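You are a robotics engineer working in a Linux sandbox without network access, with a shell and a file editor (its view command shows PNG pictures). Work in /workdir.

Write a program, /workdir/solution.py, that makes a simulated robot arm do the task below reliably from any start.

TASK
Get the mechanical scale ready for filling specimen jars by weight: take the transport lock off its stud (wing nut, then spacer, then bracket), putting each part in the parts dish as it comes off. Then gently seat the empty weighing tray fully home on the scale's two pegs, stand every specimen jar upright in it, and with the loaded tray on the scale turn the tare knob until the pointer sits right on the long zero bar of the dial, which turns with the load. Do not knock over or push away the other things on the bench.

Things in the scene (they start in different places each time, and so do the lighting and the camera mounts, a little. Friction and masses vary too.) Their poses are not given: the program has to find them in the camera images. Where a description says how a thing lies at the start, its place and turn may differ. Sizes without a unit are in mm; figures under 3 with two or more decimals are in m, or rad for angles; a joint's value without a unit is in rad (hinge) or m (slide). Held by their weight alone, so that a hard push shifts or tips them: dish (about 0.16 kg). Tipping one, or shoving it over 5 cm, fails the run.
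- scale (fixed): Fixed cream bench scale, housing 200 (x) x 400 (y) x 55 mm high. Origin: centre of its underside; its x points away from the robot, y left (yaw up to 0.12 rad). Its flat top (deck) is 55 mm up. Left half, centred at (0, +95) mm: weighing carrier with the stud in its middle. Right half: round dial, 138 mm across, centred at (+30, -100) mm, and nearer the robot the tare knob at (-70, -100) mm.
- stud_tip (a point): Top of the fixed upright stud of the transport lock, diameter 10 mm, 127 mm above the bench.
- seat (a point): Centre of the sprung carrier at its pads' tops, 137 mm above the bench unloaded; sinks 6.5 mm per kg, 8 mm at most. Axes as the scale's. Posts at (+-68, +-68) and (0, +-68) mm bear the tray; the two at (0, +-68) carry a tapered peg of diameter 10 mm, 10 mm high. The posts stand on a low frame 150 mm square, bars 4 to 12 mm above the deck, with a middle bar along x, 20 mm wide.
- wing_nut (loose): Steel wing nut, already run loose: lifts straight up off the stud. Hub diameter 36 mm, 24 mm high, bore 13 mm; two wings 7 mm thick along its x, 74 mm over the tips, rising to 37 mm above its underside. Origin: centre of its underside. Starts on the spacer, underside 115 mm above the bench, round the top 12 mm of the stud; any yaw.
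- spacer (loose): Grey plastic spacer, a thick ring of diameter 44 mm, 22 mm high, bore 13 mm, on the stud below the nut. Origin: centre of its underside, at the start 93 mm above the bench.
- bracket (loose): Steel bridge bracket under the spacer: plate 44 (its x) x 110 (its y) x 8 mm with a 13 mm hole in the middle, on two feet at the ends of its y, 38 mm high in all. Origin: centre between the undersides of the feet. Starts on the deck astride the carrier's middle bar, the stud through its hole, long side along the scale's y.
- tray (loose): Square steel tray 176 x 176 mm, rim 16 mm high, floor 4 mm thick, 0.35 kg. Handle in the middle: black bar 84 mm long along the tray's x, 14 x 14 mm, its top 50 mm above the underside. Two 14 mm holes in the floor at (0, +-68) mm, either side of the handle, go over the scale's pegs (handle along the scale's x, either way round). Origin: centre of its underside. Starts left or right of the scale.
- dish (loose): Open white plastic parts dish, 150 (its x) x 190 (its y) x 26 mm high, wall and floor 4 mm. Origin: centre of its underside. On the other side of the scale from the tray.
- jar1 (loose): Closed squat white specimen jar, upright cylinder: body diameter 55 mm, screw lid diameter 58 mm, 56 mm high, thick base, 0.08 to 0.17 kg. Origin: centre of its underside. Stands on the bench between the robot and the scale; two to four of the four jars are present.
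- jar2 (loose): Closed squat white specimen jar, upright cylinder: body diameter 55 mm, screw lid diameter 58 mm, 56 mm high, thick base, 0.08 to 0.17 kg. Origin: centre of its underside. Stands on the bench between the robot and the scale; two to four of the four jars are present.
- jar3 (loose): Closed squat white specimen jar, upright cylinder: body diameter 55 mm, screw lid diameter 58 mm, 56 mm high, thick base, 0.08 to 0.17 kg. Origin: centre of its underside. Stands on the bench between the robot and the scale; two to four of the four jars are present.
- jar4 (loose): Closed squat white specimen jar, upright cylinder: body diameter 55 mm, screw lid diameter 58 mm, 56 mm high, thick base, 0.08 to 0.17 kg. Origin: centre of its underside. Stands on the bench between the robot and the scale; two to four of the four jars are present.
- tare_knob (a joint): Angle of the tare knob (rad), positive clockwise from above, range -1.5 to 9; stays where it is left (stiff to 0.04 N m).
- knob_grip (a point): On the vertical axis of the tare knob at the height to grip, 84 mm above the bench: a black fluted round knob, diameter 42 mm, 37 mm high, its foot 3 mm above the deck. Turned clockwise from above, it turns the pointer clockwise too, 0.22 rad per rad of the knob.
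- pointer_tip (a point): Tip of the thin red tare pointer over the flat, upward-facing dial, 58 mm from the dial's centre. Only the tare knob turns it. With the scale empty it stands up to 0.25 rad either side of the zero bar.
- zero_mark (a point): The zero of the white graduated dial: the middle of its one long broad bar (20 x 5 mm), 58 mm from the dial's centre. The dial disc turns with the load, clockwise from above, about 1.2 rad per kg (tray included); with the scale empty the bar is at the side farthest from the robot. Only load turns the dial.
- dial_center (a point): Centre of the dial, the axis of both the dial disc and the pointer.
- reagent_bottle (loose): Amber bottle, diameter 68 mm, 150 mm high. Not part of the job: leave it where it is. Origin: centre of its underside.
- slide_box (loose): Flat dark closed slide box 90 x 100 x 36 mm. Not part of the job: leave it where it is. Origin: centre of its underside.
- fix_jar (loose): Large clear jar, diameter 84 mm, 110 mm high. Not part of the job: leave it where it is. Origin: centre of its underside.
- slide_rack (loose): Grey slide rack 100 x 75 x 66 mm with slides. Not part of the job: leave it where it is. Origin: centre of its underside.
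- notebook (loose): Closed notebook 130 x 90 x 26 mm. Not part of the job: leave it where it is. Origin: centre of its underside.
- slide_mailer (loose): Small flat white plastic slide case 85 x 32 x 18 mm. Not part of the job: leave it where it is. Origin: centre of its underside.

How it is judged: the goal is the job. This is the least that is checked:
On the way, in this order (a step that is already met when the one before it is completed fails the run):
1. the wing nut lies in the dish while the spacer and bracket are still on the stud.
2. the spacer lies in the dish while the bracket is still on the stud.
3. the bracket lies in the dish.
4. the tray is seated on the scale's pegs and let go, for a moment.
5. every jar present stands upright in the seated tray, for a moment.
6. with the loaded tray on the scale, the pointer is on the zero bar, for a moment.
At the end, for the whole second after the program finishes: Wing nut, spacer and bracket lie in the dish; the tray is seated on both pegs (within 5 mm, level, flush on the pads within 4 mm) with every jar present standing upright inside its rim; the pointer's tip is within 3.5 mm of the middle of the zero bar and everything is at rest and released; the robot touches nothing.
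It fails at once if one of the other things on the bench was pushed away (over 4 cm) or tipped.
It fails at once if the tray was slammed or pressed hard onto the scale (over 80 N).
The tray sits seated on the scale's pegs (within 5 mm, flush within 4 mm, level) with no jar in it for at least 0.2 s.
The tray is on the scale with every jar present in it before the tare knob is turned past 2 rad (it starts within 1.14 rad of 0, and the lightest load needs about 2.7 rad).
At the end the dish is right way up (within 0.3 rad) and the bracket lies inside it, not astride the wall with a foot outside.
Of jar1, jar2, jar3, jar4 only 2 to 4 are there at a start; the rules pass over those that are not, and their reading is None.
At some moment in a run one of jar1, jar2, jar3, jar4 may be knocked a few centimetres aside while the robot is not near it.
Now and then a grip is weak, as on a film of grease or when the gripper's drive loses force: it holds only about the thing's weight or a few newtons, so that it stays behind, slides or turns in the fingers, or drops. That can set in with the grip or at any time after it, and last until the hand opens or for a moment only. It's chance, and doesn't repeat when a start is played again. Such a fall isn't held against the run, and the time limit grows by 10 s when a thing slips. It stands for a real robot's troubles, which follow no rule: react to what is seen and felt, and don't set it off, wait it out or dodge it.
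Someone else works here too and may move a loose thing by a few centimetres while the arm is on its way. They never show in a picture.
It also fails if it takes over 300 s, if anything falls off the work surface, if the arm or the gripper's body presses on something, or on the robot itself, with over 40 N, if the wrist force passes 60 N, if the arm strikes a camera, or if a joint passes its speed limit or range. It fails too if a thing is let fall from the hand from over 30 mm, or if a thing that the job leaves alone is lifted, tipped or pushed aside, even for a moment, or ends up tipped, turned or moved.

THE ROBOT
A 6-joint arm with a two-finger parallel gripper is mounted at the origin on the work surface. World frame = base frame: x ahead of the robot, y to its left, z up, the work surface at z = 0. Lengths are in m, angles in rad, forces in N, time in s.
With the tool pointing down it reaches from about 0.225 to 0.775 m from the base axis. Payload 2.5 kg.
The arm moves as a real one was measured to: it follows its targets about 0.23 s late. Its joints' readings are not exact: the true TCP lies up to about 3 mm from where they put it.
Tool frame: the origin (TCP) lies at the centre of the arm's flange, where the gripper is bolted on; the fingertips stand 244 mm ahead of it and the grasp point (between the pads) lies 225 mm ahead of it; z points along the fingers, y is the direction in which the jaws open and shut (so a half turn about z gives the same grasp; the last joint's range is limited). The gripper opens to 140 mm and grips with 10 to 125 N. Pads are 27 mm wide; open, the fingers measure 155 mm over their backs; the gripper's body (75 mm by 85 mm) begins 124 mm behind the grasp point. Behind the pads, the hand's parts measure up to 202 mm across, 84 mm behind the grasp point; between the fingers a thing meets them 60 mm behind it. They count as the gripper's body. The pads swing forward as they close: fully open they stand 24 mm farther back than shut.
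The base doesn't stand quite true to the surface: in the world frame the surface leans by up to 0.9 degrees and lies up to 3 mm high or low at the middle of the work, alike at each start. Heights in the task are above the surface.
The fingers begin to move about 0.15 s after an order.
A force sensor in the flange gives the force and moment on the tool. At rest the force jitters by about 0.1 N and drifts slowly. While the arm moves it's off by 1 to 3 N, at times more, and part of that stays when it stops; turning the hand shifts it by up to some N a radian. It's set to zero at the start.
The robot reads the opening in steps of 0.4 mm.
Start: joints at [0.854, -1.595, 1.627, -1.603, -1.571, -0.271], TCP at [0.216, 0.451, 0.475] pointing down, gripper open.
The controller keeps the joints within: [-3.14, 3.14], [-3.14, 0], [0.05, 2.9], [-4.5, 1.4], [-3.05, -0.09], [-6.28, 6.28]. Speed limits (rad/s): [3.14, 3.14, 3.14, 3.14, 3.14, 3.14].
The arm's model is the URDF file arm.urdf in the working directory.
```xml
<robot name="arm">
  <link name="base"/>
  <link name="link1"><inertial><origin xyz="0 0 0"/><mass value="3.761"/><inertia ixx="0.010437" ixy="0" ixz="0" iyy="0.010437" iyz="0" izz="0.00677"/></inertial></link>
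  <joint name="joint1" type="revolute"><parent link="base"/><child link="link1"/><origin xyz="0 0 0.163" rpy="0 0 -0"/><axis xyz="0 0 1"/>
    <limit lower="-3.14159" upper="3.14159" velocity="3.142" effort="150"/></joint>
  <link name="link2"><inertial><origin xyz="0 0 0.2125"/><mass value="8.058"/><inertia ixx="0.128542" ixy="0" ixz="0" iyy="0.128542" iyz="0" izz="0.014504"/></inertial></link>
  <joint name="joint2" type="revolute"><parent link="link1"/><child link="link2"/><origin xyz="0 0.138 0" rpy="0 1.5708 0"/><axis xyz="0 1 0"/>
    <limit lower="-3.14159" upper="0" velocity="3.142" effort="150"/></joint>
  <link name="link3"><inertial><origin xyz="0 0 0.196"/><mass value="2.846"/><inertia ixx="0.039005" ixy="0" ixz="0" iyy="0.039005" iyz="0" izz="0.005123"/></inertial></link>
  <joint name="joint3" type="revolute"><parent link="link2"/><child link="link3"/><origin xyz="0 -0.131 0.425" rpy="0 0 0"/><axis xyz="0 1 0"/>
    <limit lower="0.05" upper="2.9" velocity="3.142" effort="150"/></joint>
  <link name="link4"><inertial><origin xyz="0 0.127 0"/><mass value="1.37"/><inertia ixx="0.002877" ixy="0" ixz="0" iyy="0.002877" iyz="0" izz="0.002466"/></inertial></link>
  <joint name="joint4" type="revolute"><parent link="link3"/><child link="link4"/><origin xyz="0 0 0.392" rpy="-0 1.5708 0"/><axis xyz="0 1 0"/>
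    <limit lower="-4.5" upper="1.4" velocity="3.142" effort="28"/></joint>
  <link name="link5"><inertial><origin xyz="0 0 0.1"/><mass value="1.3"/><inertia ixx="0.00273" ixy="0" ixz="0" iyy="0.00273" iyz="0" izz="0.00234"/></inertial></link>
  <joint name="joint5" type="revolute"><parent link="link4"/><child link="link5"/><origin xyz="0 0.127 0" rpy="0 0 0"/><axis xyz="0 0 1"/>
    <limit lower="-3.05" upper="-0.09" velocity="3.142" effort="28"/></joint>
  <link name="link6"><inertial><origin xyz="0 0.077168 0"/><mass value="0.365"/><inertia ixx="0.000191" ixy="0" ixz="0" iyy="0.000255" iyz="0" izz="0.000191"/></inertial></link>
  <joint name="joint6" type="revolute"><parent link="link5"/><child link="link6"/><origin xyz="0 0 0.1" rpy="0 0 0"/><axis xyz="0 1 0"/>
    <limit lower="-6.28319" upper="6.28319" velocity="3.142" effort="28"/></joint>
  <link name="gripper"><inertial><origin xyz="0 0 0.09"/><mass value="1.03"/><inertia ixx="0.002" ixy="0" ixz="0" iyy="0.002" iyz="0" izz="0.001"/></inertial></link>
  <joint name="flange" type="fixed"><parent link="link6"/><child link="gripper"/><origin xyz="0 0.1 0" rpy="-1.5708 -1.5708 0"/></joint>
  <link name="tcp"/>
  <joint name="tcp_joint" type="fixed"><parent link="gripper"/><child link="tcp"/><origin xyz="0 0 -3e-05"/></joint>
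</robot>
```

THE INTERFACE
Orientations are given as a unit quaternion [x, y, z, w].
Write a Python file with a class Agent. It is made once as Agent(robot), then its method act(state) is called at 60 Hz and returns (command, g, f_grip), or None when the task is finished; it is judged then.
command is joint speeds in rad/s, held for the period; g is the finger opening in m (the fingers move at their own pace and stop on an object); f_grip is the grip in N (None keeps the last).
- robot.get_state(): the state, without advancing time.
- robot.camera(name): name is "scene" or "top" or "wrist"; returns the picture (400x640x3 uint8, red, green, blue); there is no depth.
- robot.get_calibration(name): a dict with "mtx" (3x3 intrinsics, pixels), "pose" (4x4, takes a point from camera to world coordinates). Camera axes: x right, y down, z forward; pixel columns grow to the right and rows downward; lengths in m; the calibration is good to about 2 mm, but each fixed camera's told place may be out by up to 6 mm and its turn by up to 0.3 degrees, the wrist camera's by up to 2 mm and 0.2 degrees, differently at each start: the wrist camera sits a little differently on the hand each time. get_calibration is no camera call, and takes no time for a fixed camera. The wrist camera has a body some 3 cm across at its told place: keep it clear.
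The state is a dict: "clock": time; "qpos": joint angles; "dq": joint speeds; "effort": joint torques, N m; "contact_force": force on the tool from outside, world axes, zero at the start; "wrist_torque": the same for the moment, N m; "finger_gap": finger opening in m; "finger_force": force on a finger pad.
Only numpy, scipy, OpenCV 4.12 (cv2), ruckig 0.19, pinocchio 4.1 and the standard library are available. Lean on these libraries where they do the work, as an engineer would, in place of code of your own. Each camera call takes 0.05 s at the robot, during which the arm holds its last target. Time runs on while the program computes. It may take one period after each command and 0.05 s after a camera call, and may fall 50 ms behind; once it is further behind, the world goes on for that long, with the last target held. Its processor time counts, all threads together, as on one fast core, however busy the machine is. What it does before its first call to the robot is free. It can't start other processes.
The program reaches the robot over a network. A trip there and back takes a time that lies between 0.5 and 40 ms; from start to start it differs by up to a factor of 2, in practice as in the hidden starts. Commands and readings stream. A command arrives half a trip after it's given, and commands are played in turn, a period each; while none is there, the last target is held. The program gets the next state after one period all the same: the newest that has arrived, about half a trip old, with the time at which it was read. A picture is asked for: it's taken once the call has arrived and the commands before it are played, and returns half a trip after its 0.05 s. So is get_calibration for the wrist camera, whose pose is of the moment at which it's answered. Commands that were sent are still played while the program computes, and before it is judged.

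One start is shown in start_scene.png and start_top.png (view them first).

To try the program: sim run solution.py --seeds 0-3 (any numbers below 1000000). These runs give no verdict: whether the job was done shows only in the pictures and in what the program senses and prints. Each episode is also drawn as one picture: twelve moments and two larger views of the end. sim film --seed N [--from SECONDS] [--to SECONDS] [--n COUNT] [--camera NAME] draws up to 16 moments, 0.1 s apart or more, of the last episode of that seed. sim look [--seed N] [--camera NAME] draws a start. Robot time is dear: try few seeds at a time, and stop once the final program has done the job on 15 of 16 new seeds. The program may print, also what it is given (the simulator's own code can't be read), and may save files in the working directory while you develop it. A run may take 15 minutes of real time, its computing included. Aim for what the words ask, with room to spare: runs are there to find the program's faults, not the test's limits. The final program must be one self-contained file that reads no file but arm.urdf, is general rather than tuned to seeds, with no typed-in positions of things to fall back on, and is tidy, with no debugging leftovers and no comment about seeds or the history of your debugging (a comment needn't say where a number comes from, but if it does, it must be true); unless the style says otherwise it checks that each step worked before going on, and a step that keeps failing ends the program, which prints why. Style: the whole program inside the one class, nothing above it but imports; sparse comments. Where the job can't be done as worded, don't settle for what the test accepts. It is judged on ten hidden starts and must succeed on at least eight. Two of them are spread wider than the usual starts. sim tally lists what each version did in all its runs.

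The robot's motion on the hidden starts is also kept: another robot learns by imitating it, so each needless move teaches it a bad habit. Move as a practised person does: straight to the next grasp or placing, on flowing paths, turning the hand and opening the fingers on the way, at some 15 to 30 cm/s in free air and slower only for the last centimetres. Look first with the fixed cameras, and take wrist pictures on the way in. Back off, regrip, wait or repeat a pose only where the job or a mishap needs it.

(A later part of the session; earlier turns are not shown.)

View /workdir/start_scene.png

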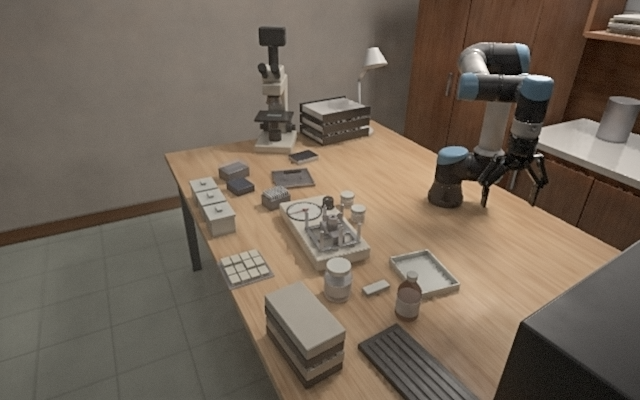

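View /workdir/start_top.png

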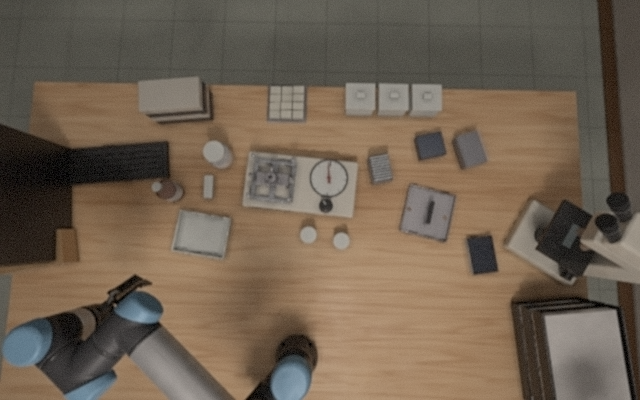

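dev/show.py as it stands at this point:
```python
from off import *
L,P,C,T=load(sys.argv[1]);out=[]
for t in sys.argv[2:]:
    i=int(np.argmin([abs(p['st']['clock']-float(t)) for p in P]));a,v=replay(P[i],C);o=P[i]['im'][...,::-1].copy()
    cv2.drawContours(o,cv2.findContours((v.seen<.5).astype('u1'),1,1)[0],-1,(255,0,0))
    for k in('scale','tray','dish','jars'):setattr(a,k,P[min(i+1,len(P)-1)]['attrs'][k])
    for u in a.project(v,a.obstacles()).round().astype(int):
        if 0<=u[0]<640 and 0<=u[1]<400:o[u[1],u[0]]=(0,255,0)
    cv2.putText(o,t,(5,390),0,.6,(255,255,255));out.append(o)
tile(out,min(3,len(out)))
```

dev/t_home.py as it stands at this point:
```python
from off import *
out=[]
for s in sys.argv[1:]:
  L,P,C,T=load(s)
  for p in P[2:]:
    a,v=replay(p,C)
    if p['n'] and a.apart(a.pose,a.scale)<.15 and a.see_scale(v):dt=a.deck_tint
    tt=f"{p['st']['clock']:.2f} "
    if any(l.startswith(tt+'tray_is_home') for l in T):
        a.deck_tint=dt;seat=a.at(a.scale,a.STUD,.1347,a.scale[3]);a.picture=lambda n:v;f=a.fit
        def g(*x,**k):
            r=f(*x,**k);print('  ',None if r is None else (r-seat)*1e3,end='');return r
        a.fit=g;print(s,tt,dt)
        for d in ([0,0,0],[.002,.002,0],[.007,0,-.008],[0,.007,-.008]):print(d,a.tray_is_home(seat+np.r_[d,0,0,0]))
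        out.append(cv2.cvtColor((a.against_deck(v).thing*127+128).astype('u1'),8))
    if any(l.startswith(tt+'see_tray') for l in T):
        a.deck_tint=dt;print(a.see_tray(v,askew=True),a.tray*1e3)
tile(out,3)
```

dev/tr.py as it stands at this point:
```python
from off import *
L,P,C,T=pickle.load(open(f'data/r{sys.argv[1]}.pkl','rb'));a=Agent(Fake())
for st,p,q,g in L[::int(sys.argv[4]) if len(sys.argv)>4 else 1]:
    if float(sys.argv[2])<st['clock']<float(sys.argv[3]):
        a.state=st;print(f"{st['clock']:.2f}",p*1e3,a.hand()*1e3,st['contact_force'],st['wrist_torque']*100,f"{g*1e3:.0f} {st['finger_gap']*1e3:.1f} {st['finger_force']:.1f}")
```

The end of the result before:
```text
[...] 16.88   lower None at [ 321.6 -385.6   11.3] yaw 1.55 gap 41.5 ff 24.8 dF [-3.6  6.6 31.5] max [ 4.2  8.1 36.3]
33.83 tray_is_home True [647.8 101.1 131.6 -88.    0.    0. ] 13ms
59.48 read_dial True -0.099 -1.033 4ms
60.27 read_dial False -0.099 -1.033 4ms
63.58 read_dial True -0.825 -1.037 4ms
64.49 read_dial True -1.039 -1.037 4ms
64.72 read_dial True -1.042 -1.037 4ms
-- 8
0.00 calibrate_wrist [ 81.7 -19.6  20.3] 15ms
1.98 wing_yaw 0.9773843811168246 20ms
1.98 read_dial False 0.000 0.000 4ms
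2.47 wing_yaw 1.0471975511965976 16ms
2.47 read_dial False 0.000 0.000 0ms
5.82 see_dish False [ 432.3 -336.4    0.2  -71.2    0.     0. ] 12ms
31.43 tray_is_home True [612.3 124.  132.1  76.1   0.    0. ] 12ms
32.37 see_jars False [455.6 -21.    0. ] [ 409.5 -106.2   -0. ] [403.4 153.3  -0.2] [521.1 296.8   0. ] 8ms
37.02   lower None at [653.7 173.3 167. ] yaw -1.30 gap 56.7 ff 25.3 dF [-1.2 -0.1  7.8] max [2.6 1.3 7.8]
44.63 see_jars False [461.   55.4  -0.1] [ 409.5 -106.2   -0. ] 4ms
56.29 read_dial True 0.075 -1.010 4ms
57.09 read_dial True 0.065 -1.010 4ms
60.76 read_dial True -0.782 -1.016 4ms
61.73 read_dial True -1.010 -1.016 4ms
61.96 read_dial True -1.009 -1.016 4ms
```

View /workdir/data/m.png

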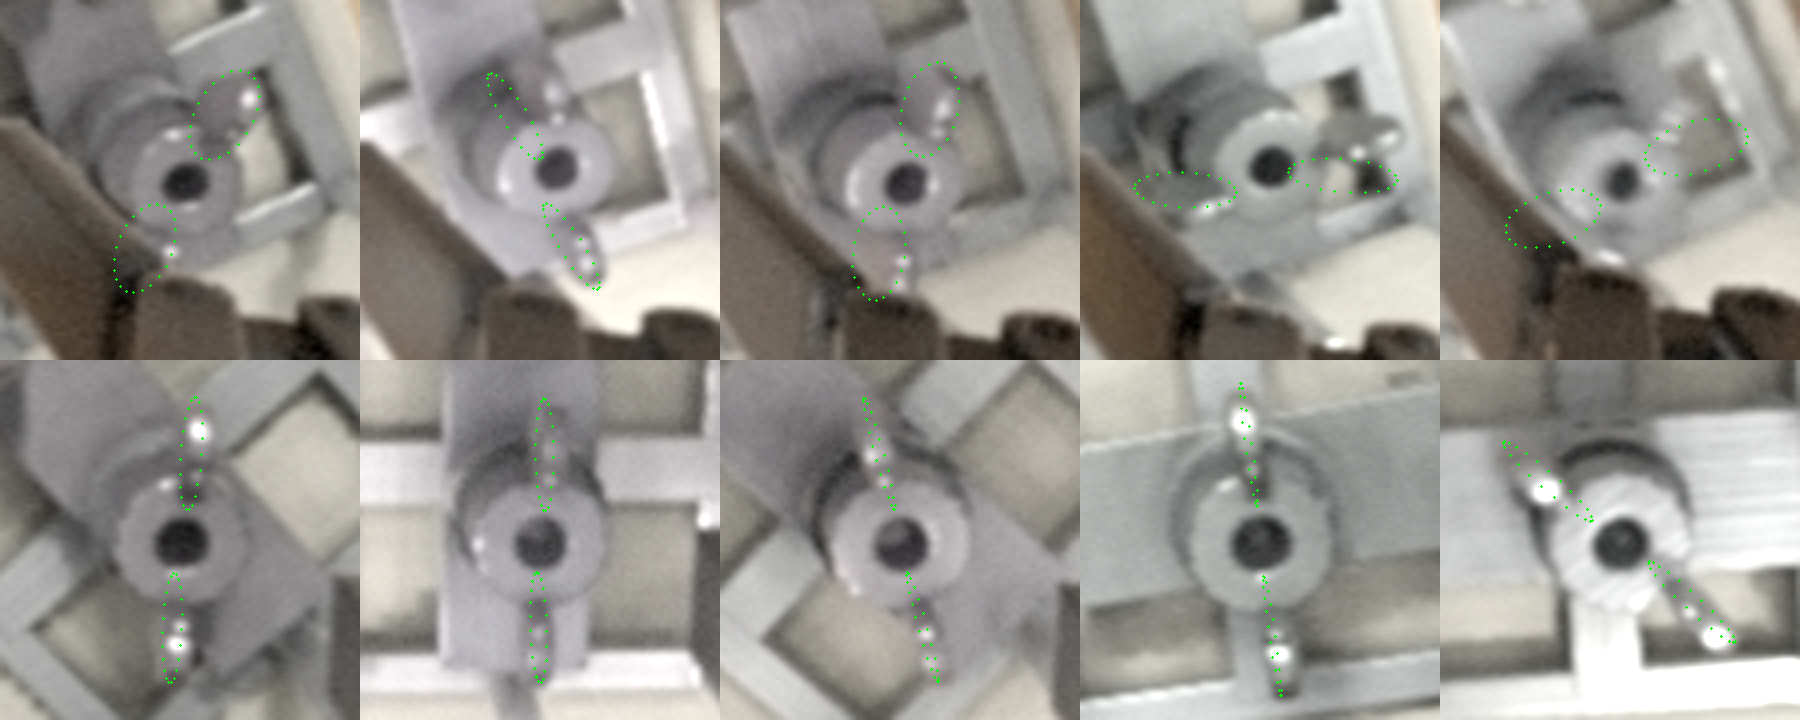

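```bash
cd /workdir; python3 dev/show.py 49 9.81 29.40 30.29; cp data/m.png data/a.png; python3 dev/show.py 10 55.12 58.29 59.72;  cp data/m.png data/b.png; python3 dev/show.py 21 15.3 15.8 24.2; python3 -c "
import cv2,numpy as np;cv2.imwrite('data/m2.png',np.vstack([cv2.imread(f'data/{k}.png') for k in 'abm']))
import pickle;print('\n'.join(pickle.load(open('data/r21.pkl','rb'))[3][10:32]))"; python3 dev/t_home.py 49 10 21; python3 dev/tr.py 21 12.6 17 14;  python3 dev/tr.py 49 28.8 29.5 4
```

View /workdir/data/m2.png

View /workdir/data/m.png

```text
4.06   lower None at [647.7 101.2 122.7] yaw 1.05 gap 86.2 ff 0.0 dF [-0.9  0.2 -0. ] max [1.5 1.5 1.5]
4.51   close 0.033516 at [647.8 101.3 119.1] yaw 1.05 gap 33.5 ff 17.5 dF [ 0.4 -0.   2. ] max [2.7 2.6 2. ]
4.72   rise None at [647.5 101.3 121.6] yaw 1.05 gap 33.5 ff 17.4 dF [-1.   0.5 -2.3] max [1.  0.7 2.3]
6.54 see_dish False [ 343.9 -336.3    0.2  -30.4    0.     0. ] 12ms
7.04 see_dish True [ 347.9 -340.1    0.4  -20.9    0.     0. ] 16ms
8.41   lower None at [ 321.7 -299.5    9.1] yaw 1.55 gap 33.5 ff 17.4 dF [ 0.  -0.7  1. ] max [1.2 1.5 2.8]
10.57 see_scale True [638.7   6.8  -0.1 -91.4   0.    0. ] yaw 1.50 4ms
11.04 see_scale True [638.7   6.6  -0.3 -91.    0.    0. ] yaw 1.48 4ms
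11.84   lower None at [647.4 101.1 101.2] yaw 1.48 gap 63.8 ff 0.0 dF [0.6 0.1 0.1] max [2.1 1.4 1.7]
12.16   close 0.041895 at [647.5 101.1  97.2] yaw 1.48 gap 41.9 ff 15.3 dF [-0.8 -0.4  3.1] max [ 2.9  0.8 15.7]
12.56   rise None at [647.4 101.1 116.4] yaw 1.48 gap 41.9 ff 14.9 dF [-0.1  0.4 -1. ] max [1.1 0.4 3.5]
14.61 see_dish True [ 348.4 -340.9    0.2  -15.3    0.     0. ] 16ms
15.12 see_dish True [ 347.1 -338.     0.5  -21.3    0.     0. ] 20ms
16.88   lower None at [ 321.6 -385.6   11.3] yaw 1.55 gap 41.5 ff 24.8 dF [-3.6  6.6 31.5] max [ 4.2  8.1 36.3]
19.22 see_scale True [638.4   6.7  -0.1 -90.8   0.    0. ] yaw 1.49 4ms
19.68 see_scale True [638.5   6.5  -0.3 -91.    0.    0. ] yaw 1.48 4ms
20.60   lower None at [647.2 101.1  80.7] yaw 1.48 gap 63.8 ff 0.0 dF [ 0.7 -0.9 -0.9] max [1.9 1.6 2.3]
20.92   close 0.043491 at [647.3 101.1  77.1] yaw 1.48 gap 43.5 ff 15.4 dF [-0.7 -0.1  3.6] max [ 1.1  0.6 11. ]
21.38   rise None at [647.2 101.1 103.9] yaw 1.48 gap 43.5 ff 15.0 dF [-0.5 -0.4 -1.5] max [1.2 0.9 4.2]
23.38 see_dish True [ 348.8 -344.7    0.   -20.2    0.     0. ] 16ms
23.87 see_dish True [ 347.8 -338.4    0.   -19.2    0.     0. ] 16ms
25.30   lower None at [ 381.7 -338.9   26.6] yaw 1.55 gap 43.5 ff 15.0 dF [-0.6  0.2  0.4] max [1.1 1.8 2.1]
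False [ 355.1 -310.1    0.   782.3    0.     0. ]
True [ 353.4 -314.9   -0.3  802.1    0.     0. ]
49 29.40  0.23045754432678223
   None[0, 0, 0] False
   None[0.002, 0.002, 0] False
   None[0.007, 0, -0.008] False
   None[0, 0.007, -0.008] False
False [619.4 101.  139.8  44.6   0.    0. ]
False [619.4 101.  139.8  44.6   0.    0. ]
False [619.4 101.  139.8  44.6   0.    0. ]
False [619.4 101.  139.8  44.6   0.    0. ]
False [619.4 101.  139.8  44.6   0.    0. ]
False [619.4 101.  139.8  44.6   0.    0. ]
False [619.4 101.  139.8  44.6   0.    0. ]
False [619.4 101.  139.8  44.6   0.    0. ]
False [619.4 101.  139.8  44.6   0.    0. ]
False [619.4 101.  139.8  44.6   0.    0. ]
False [619.4 101.  139.8  44.6   0.    0. ]
False [619.4 101.  139.8  44.6   0.    0. ]
False [619.4 101.  139.8  44.6   0.    0. ]
False [619.4 101.  139.8  44.6   0.    0. ]
False [619.4 101.  139.8  44.6   0.    0. ]
False [619.4 101.  139.8  44.6   0.    0. ]
False [619.4 101.  139.8  44.6   0.    0. ]
False [619.4 101.  139.8  44.6   0.    0. ]
False [619.4 101.  139.8  44.6   0.    0. ]
False [619.4 101.  139.8  44.6   0.    0. ]
True [ 446.8  240.6    0.7 1037.6    0.     0. ]
True [ 447.1  238.7    0.5 1040.1    0.     0. ]
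10 33.28  0.2481115460395813
   [ 0.3 -0.5 -2.7 -7.9  0.   0. ][0, 0, 0] True
   [-0.  -0.2 -1.5  1.7  0.   0. ][0.002, 0.002, 0] True
   [ 7.8 -1.1 -2.8 -8.   0.   0. ][0.007, 0, -0.008] False
   None[0, 0.007, -0.008] False
True [ 485.3  447.8    0.1 3022.4    0.     0. ]
True [ 485.6  447.9    0.4 3026.     0.     0. ]
21 33.83  0.24389952421188354
   [ 0.6 -0.  -2.8  2.9  0.   0. ][0, 0, 0] True
   [ 0.6 -0.  -2.8  3.   0.   0. ][0.002, 0.002, 0] True
   None[0.007, 0, -0.008] False
   [ 0.8  2.2 -7.6  3.6  0.   0. ][0, 0.007, -0.008] False
12.81 [ 646.9  100.5  174.2 1479.7    0.     0. ] [647.6 101.1 149.8] [-0.   1.5 -1.3] [ 1.8  0.2 -1.1] 0 41.9 14.9
13.04 [ 627.9   72.1  186.7 1483.8    0.     0. ] [642.1  92.4 181.5] [0.8 1.5 0.4] [ 18.6 -11.7  -1.2] 0 41.5 22.6
13.28 [ 592.    18.2  186.7 1491.6    0.     0. ] [614.   49.3 186.7] [-1.1 -0.6  0.7] [ 1.7  0.9 -1.3] 0 41.5 22.6
13.51 [ 555.7  -36.2  186.7 1499.4    0.     0. ] [578.6  -4.5 187.2] [ 0.1  0.8 -0.7] [ 0.1  1.2 -1.5] 0 41.5 22.6
13.74 [ 519.4  -90.5  186.7 1507.3    0.     0. ] [542.4 -58.8 187.2] [-0.6 -0.3 -0.1] [ 0.6  1.8 -0.6] 0 41.5 22.6
13.97 [ 483.2 -144.9  186.7 1515.1    0.     0. ] [ 506.1 -113.1  187. ] [2.  0.8 0.9] [-0.3  3.7 -0.6] 0 41.5 22.6
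14.21 [ 446.9 -199.2  186.7 1522.9    0.     0. ] [ 469.9 -167.3  186.9] [ 0.9  0.9 -0.1] [ 0.7  1.3 -2.3] 0 41.5 22.6
14.44 [ 410.6 -253.6  186.7 1530.8    0.     0. ] [ 433.8 -221.5  186.8] [ 0.4 -0.2 -1.5] [1.4 2.2 0. ] 0 41.5 22.6
14.72 [ 374.7 -307.9  175.8 1538.6    0.     0. ] [ 390.7 -286.1  183.8] [-0.7 -0.4 -0.2] [-8.9  9.4 -1.3] 0 41.5 22.6
14.96 [ 344.3 -361.5  127.8 1546.4    0.     0. ] [ 363.  -332.4  156.3] [0.1 2.1 0.5] [ 2.3  1.8 -3.2] 0 41.5 22.6
15.25 [ 323.  -387.    77.3 1552.7    0.     0. ] [ 329.2 -381.8   95.9] [-0.7  0.6 -1.6] [-11.9  14.1  -1.3] 0 41.5 22.6
15.48 [ 321.1 -384.5   54.2 1549.5    0.     0. ] [ 322.  -385.8   63.9] [ 0.1  1.1 -0.2] [ 0.   5.  -2.3] 0 41.5 22.6
15.72 [ 321.1 -384.5   38.5 1549.5    0.     0. ] [ 321.2 -384.7   47.9] [1.5 0.8 1.1] [-0.8  4.8 -0.4] 0 41.5 22.6
15.95 [ 321.1 -384.5   29.6 1549.5    0.     0. ] [ 321.1 -384.5   34.5] [ 0.2  0.7 -0.7] [-0.1  3.5 -1. ] 0 41.5 22.6
16.18 [ 321.1 -384.5   23.5 1549.5    0.     0. ] [ 321.1 -384.5   27.2] [-0.1  0.8 -0.4] [ 0.6  3.1 -0.9] 0 41.5 22.6
16.42 [ 321.1 -384.5   17.4 1549.5    0.     0. ] [ 321.1 -384.5   21.1] [ 0.   0.8 -0.5] [ 0.5  3.2 -0.5] 0 41.5 22.6
16.65 [ 321.1 -384.5   11.3 1549.5    0.     0. ] [ 321.1 -384.5   15. ] [-0.3  0.7  0.2] [-0.9  2.3 -2.2] 0 41.5 22.6
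16.88 [ 321.1 -384.5   12.2 1549.5    0.     0. ] [ 321.6 -385.6   11.3] [-2.7  6.5 27.4] [186.1 103.1  -0.6] 51 41.5 24.8
28.85 [619.4 101.  163.5  44.6   0.    0. ] [619.1 100.9 166.9] [-1.   1.  -3.3] [5.2 2.3 1.5] 0 12.0 50.3
28.92 [619.4 101.  161.7  44.6   0.    0. ] [619.  100.9 165.1] [-2.2  1.1 -1.6] [ 4.1 57.2 -8. ] 0 12.0 50.4
28.98 [619.4 101.  160.   44.6   0.    0. ] [618.9 101.  163.4] [-2.8  1.8 -0.9] [  7.7 108.3 -22.6] 0 12.0 50.5
29.05 [619.4 101.  158.2  44.6   0.    0. ] [618.7 101.  161.5] [-3.5  1.9 -2.4] [ 14.7 123.9 -22.7] 0 12.0 50.3
29.12 [619.4 101.  156.9  44.6   0.    0. ] [618.7 101.  159.7] [-4.4  1.8 -0.5] [ 15.7 151.2 -30.6] 0 12.0 50.5
29.18 [619.4 101.  156.8  44.6   0.    0. ] [618.7 101.  158.2] [-4.8  1.8  1. ] [ 14.6 172.8 -33.8] 0 12.0 50.7
29.25 [619.4 101.  156.8  44.6   0.    0. ] [618.7 101.  157.4] [-5.5  1.8  1.6] [ 12.3 181.9 -33.8] 42 12.0 50.8
29.32 [619.4 101.  156.8  44.6   0.    0. ] [618.7 101.  157. ] [-6.3  1.9  2.2] [ 11.8 192.3 -31.3] 42 12.0 50.9
29.38 [619.4 101.  156.8  44.6   0.    0. ] [618.7 101.  156.8] [-5.   1.4 -0.4] [  7.3 119.1  -6.9] 42 14.4 2.8
```

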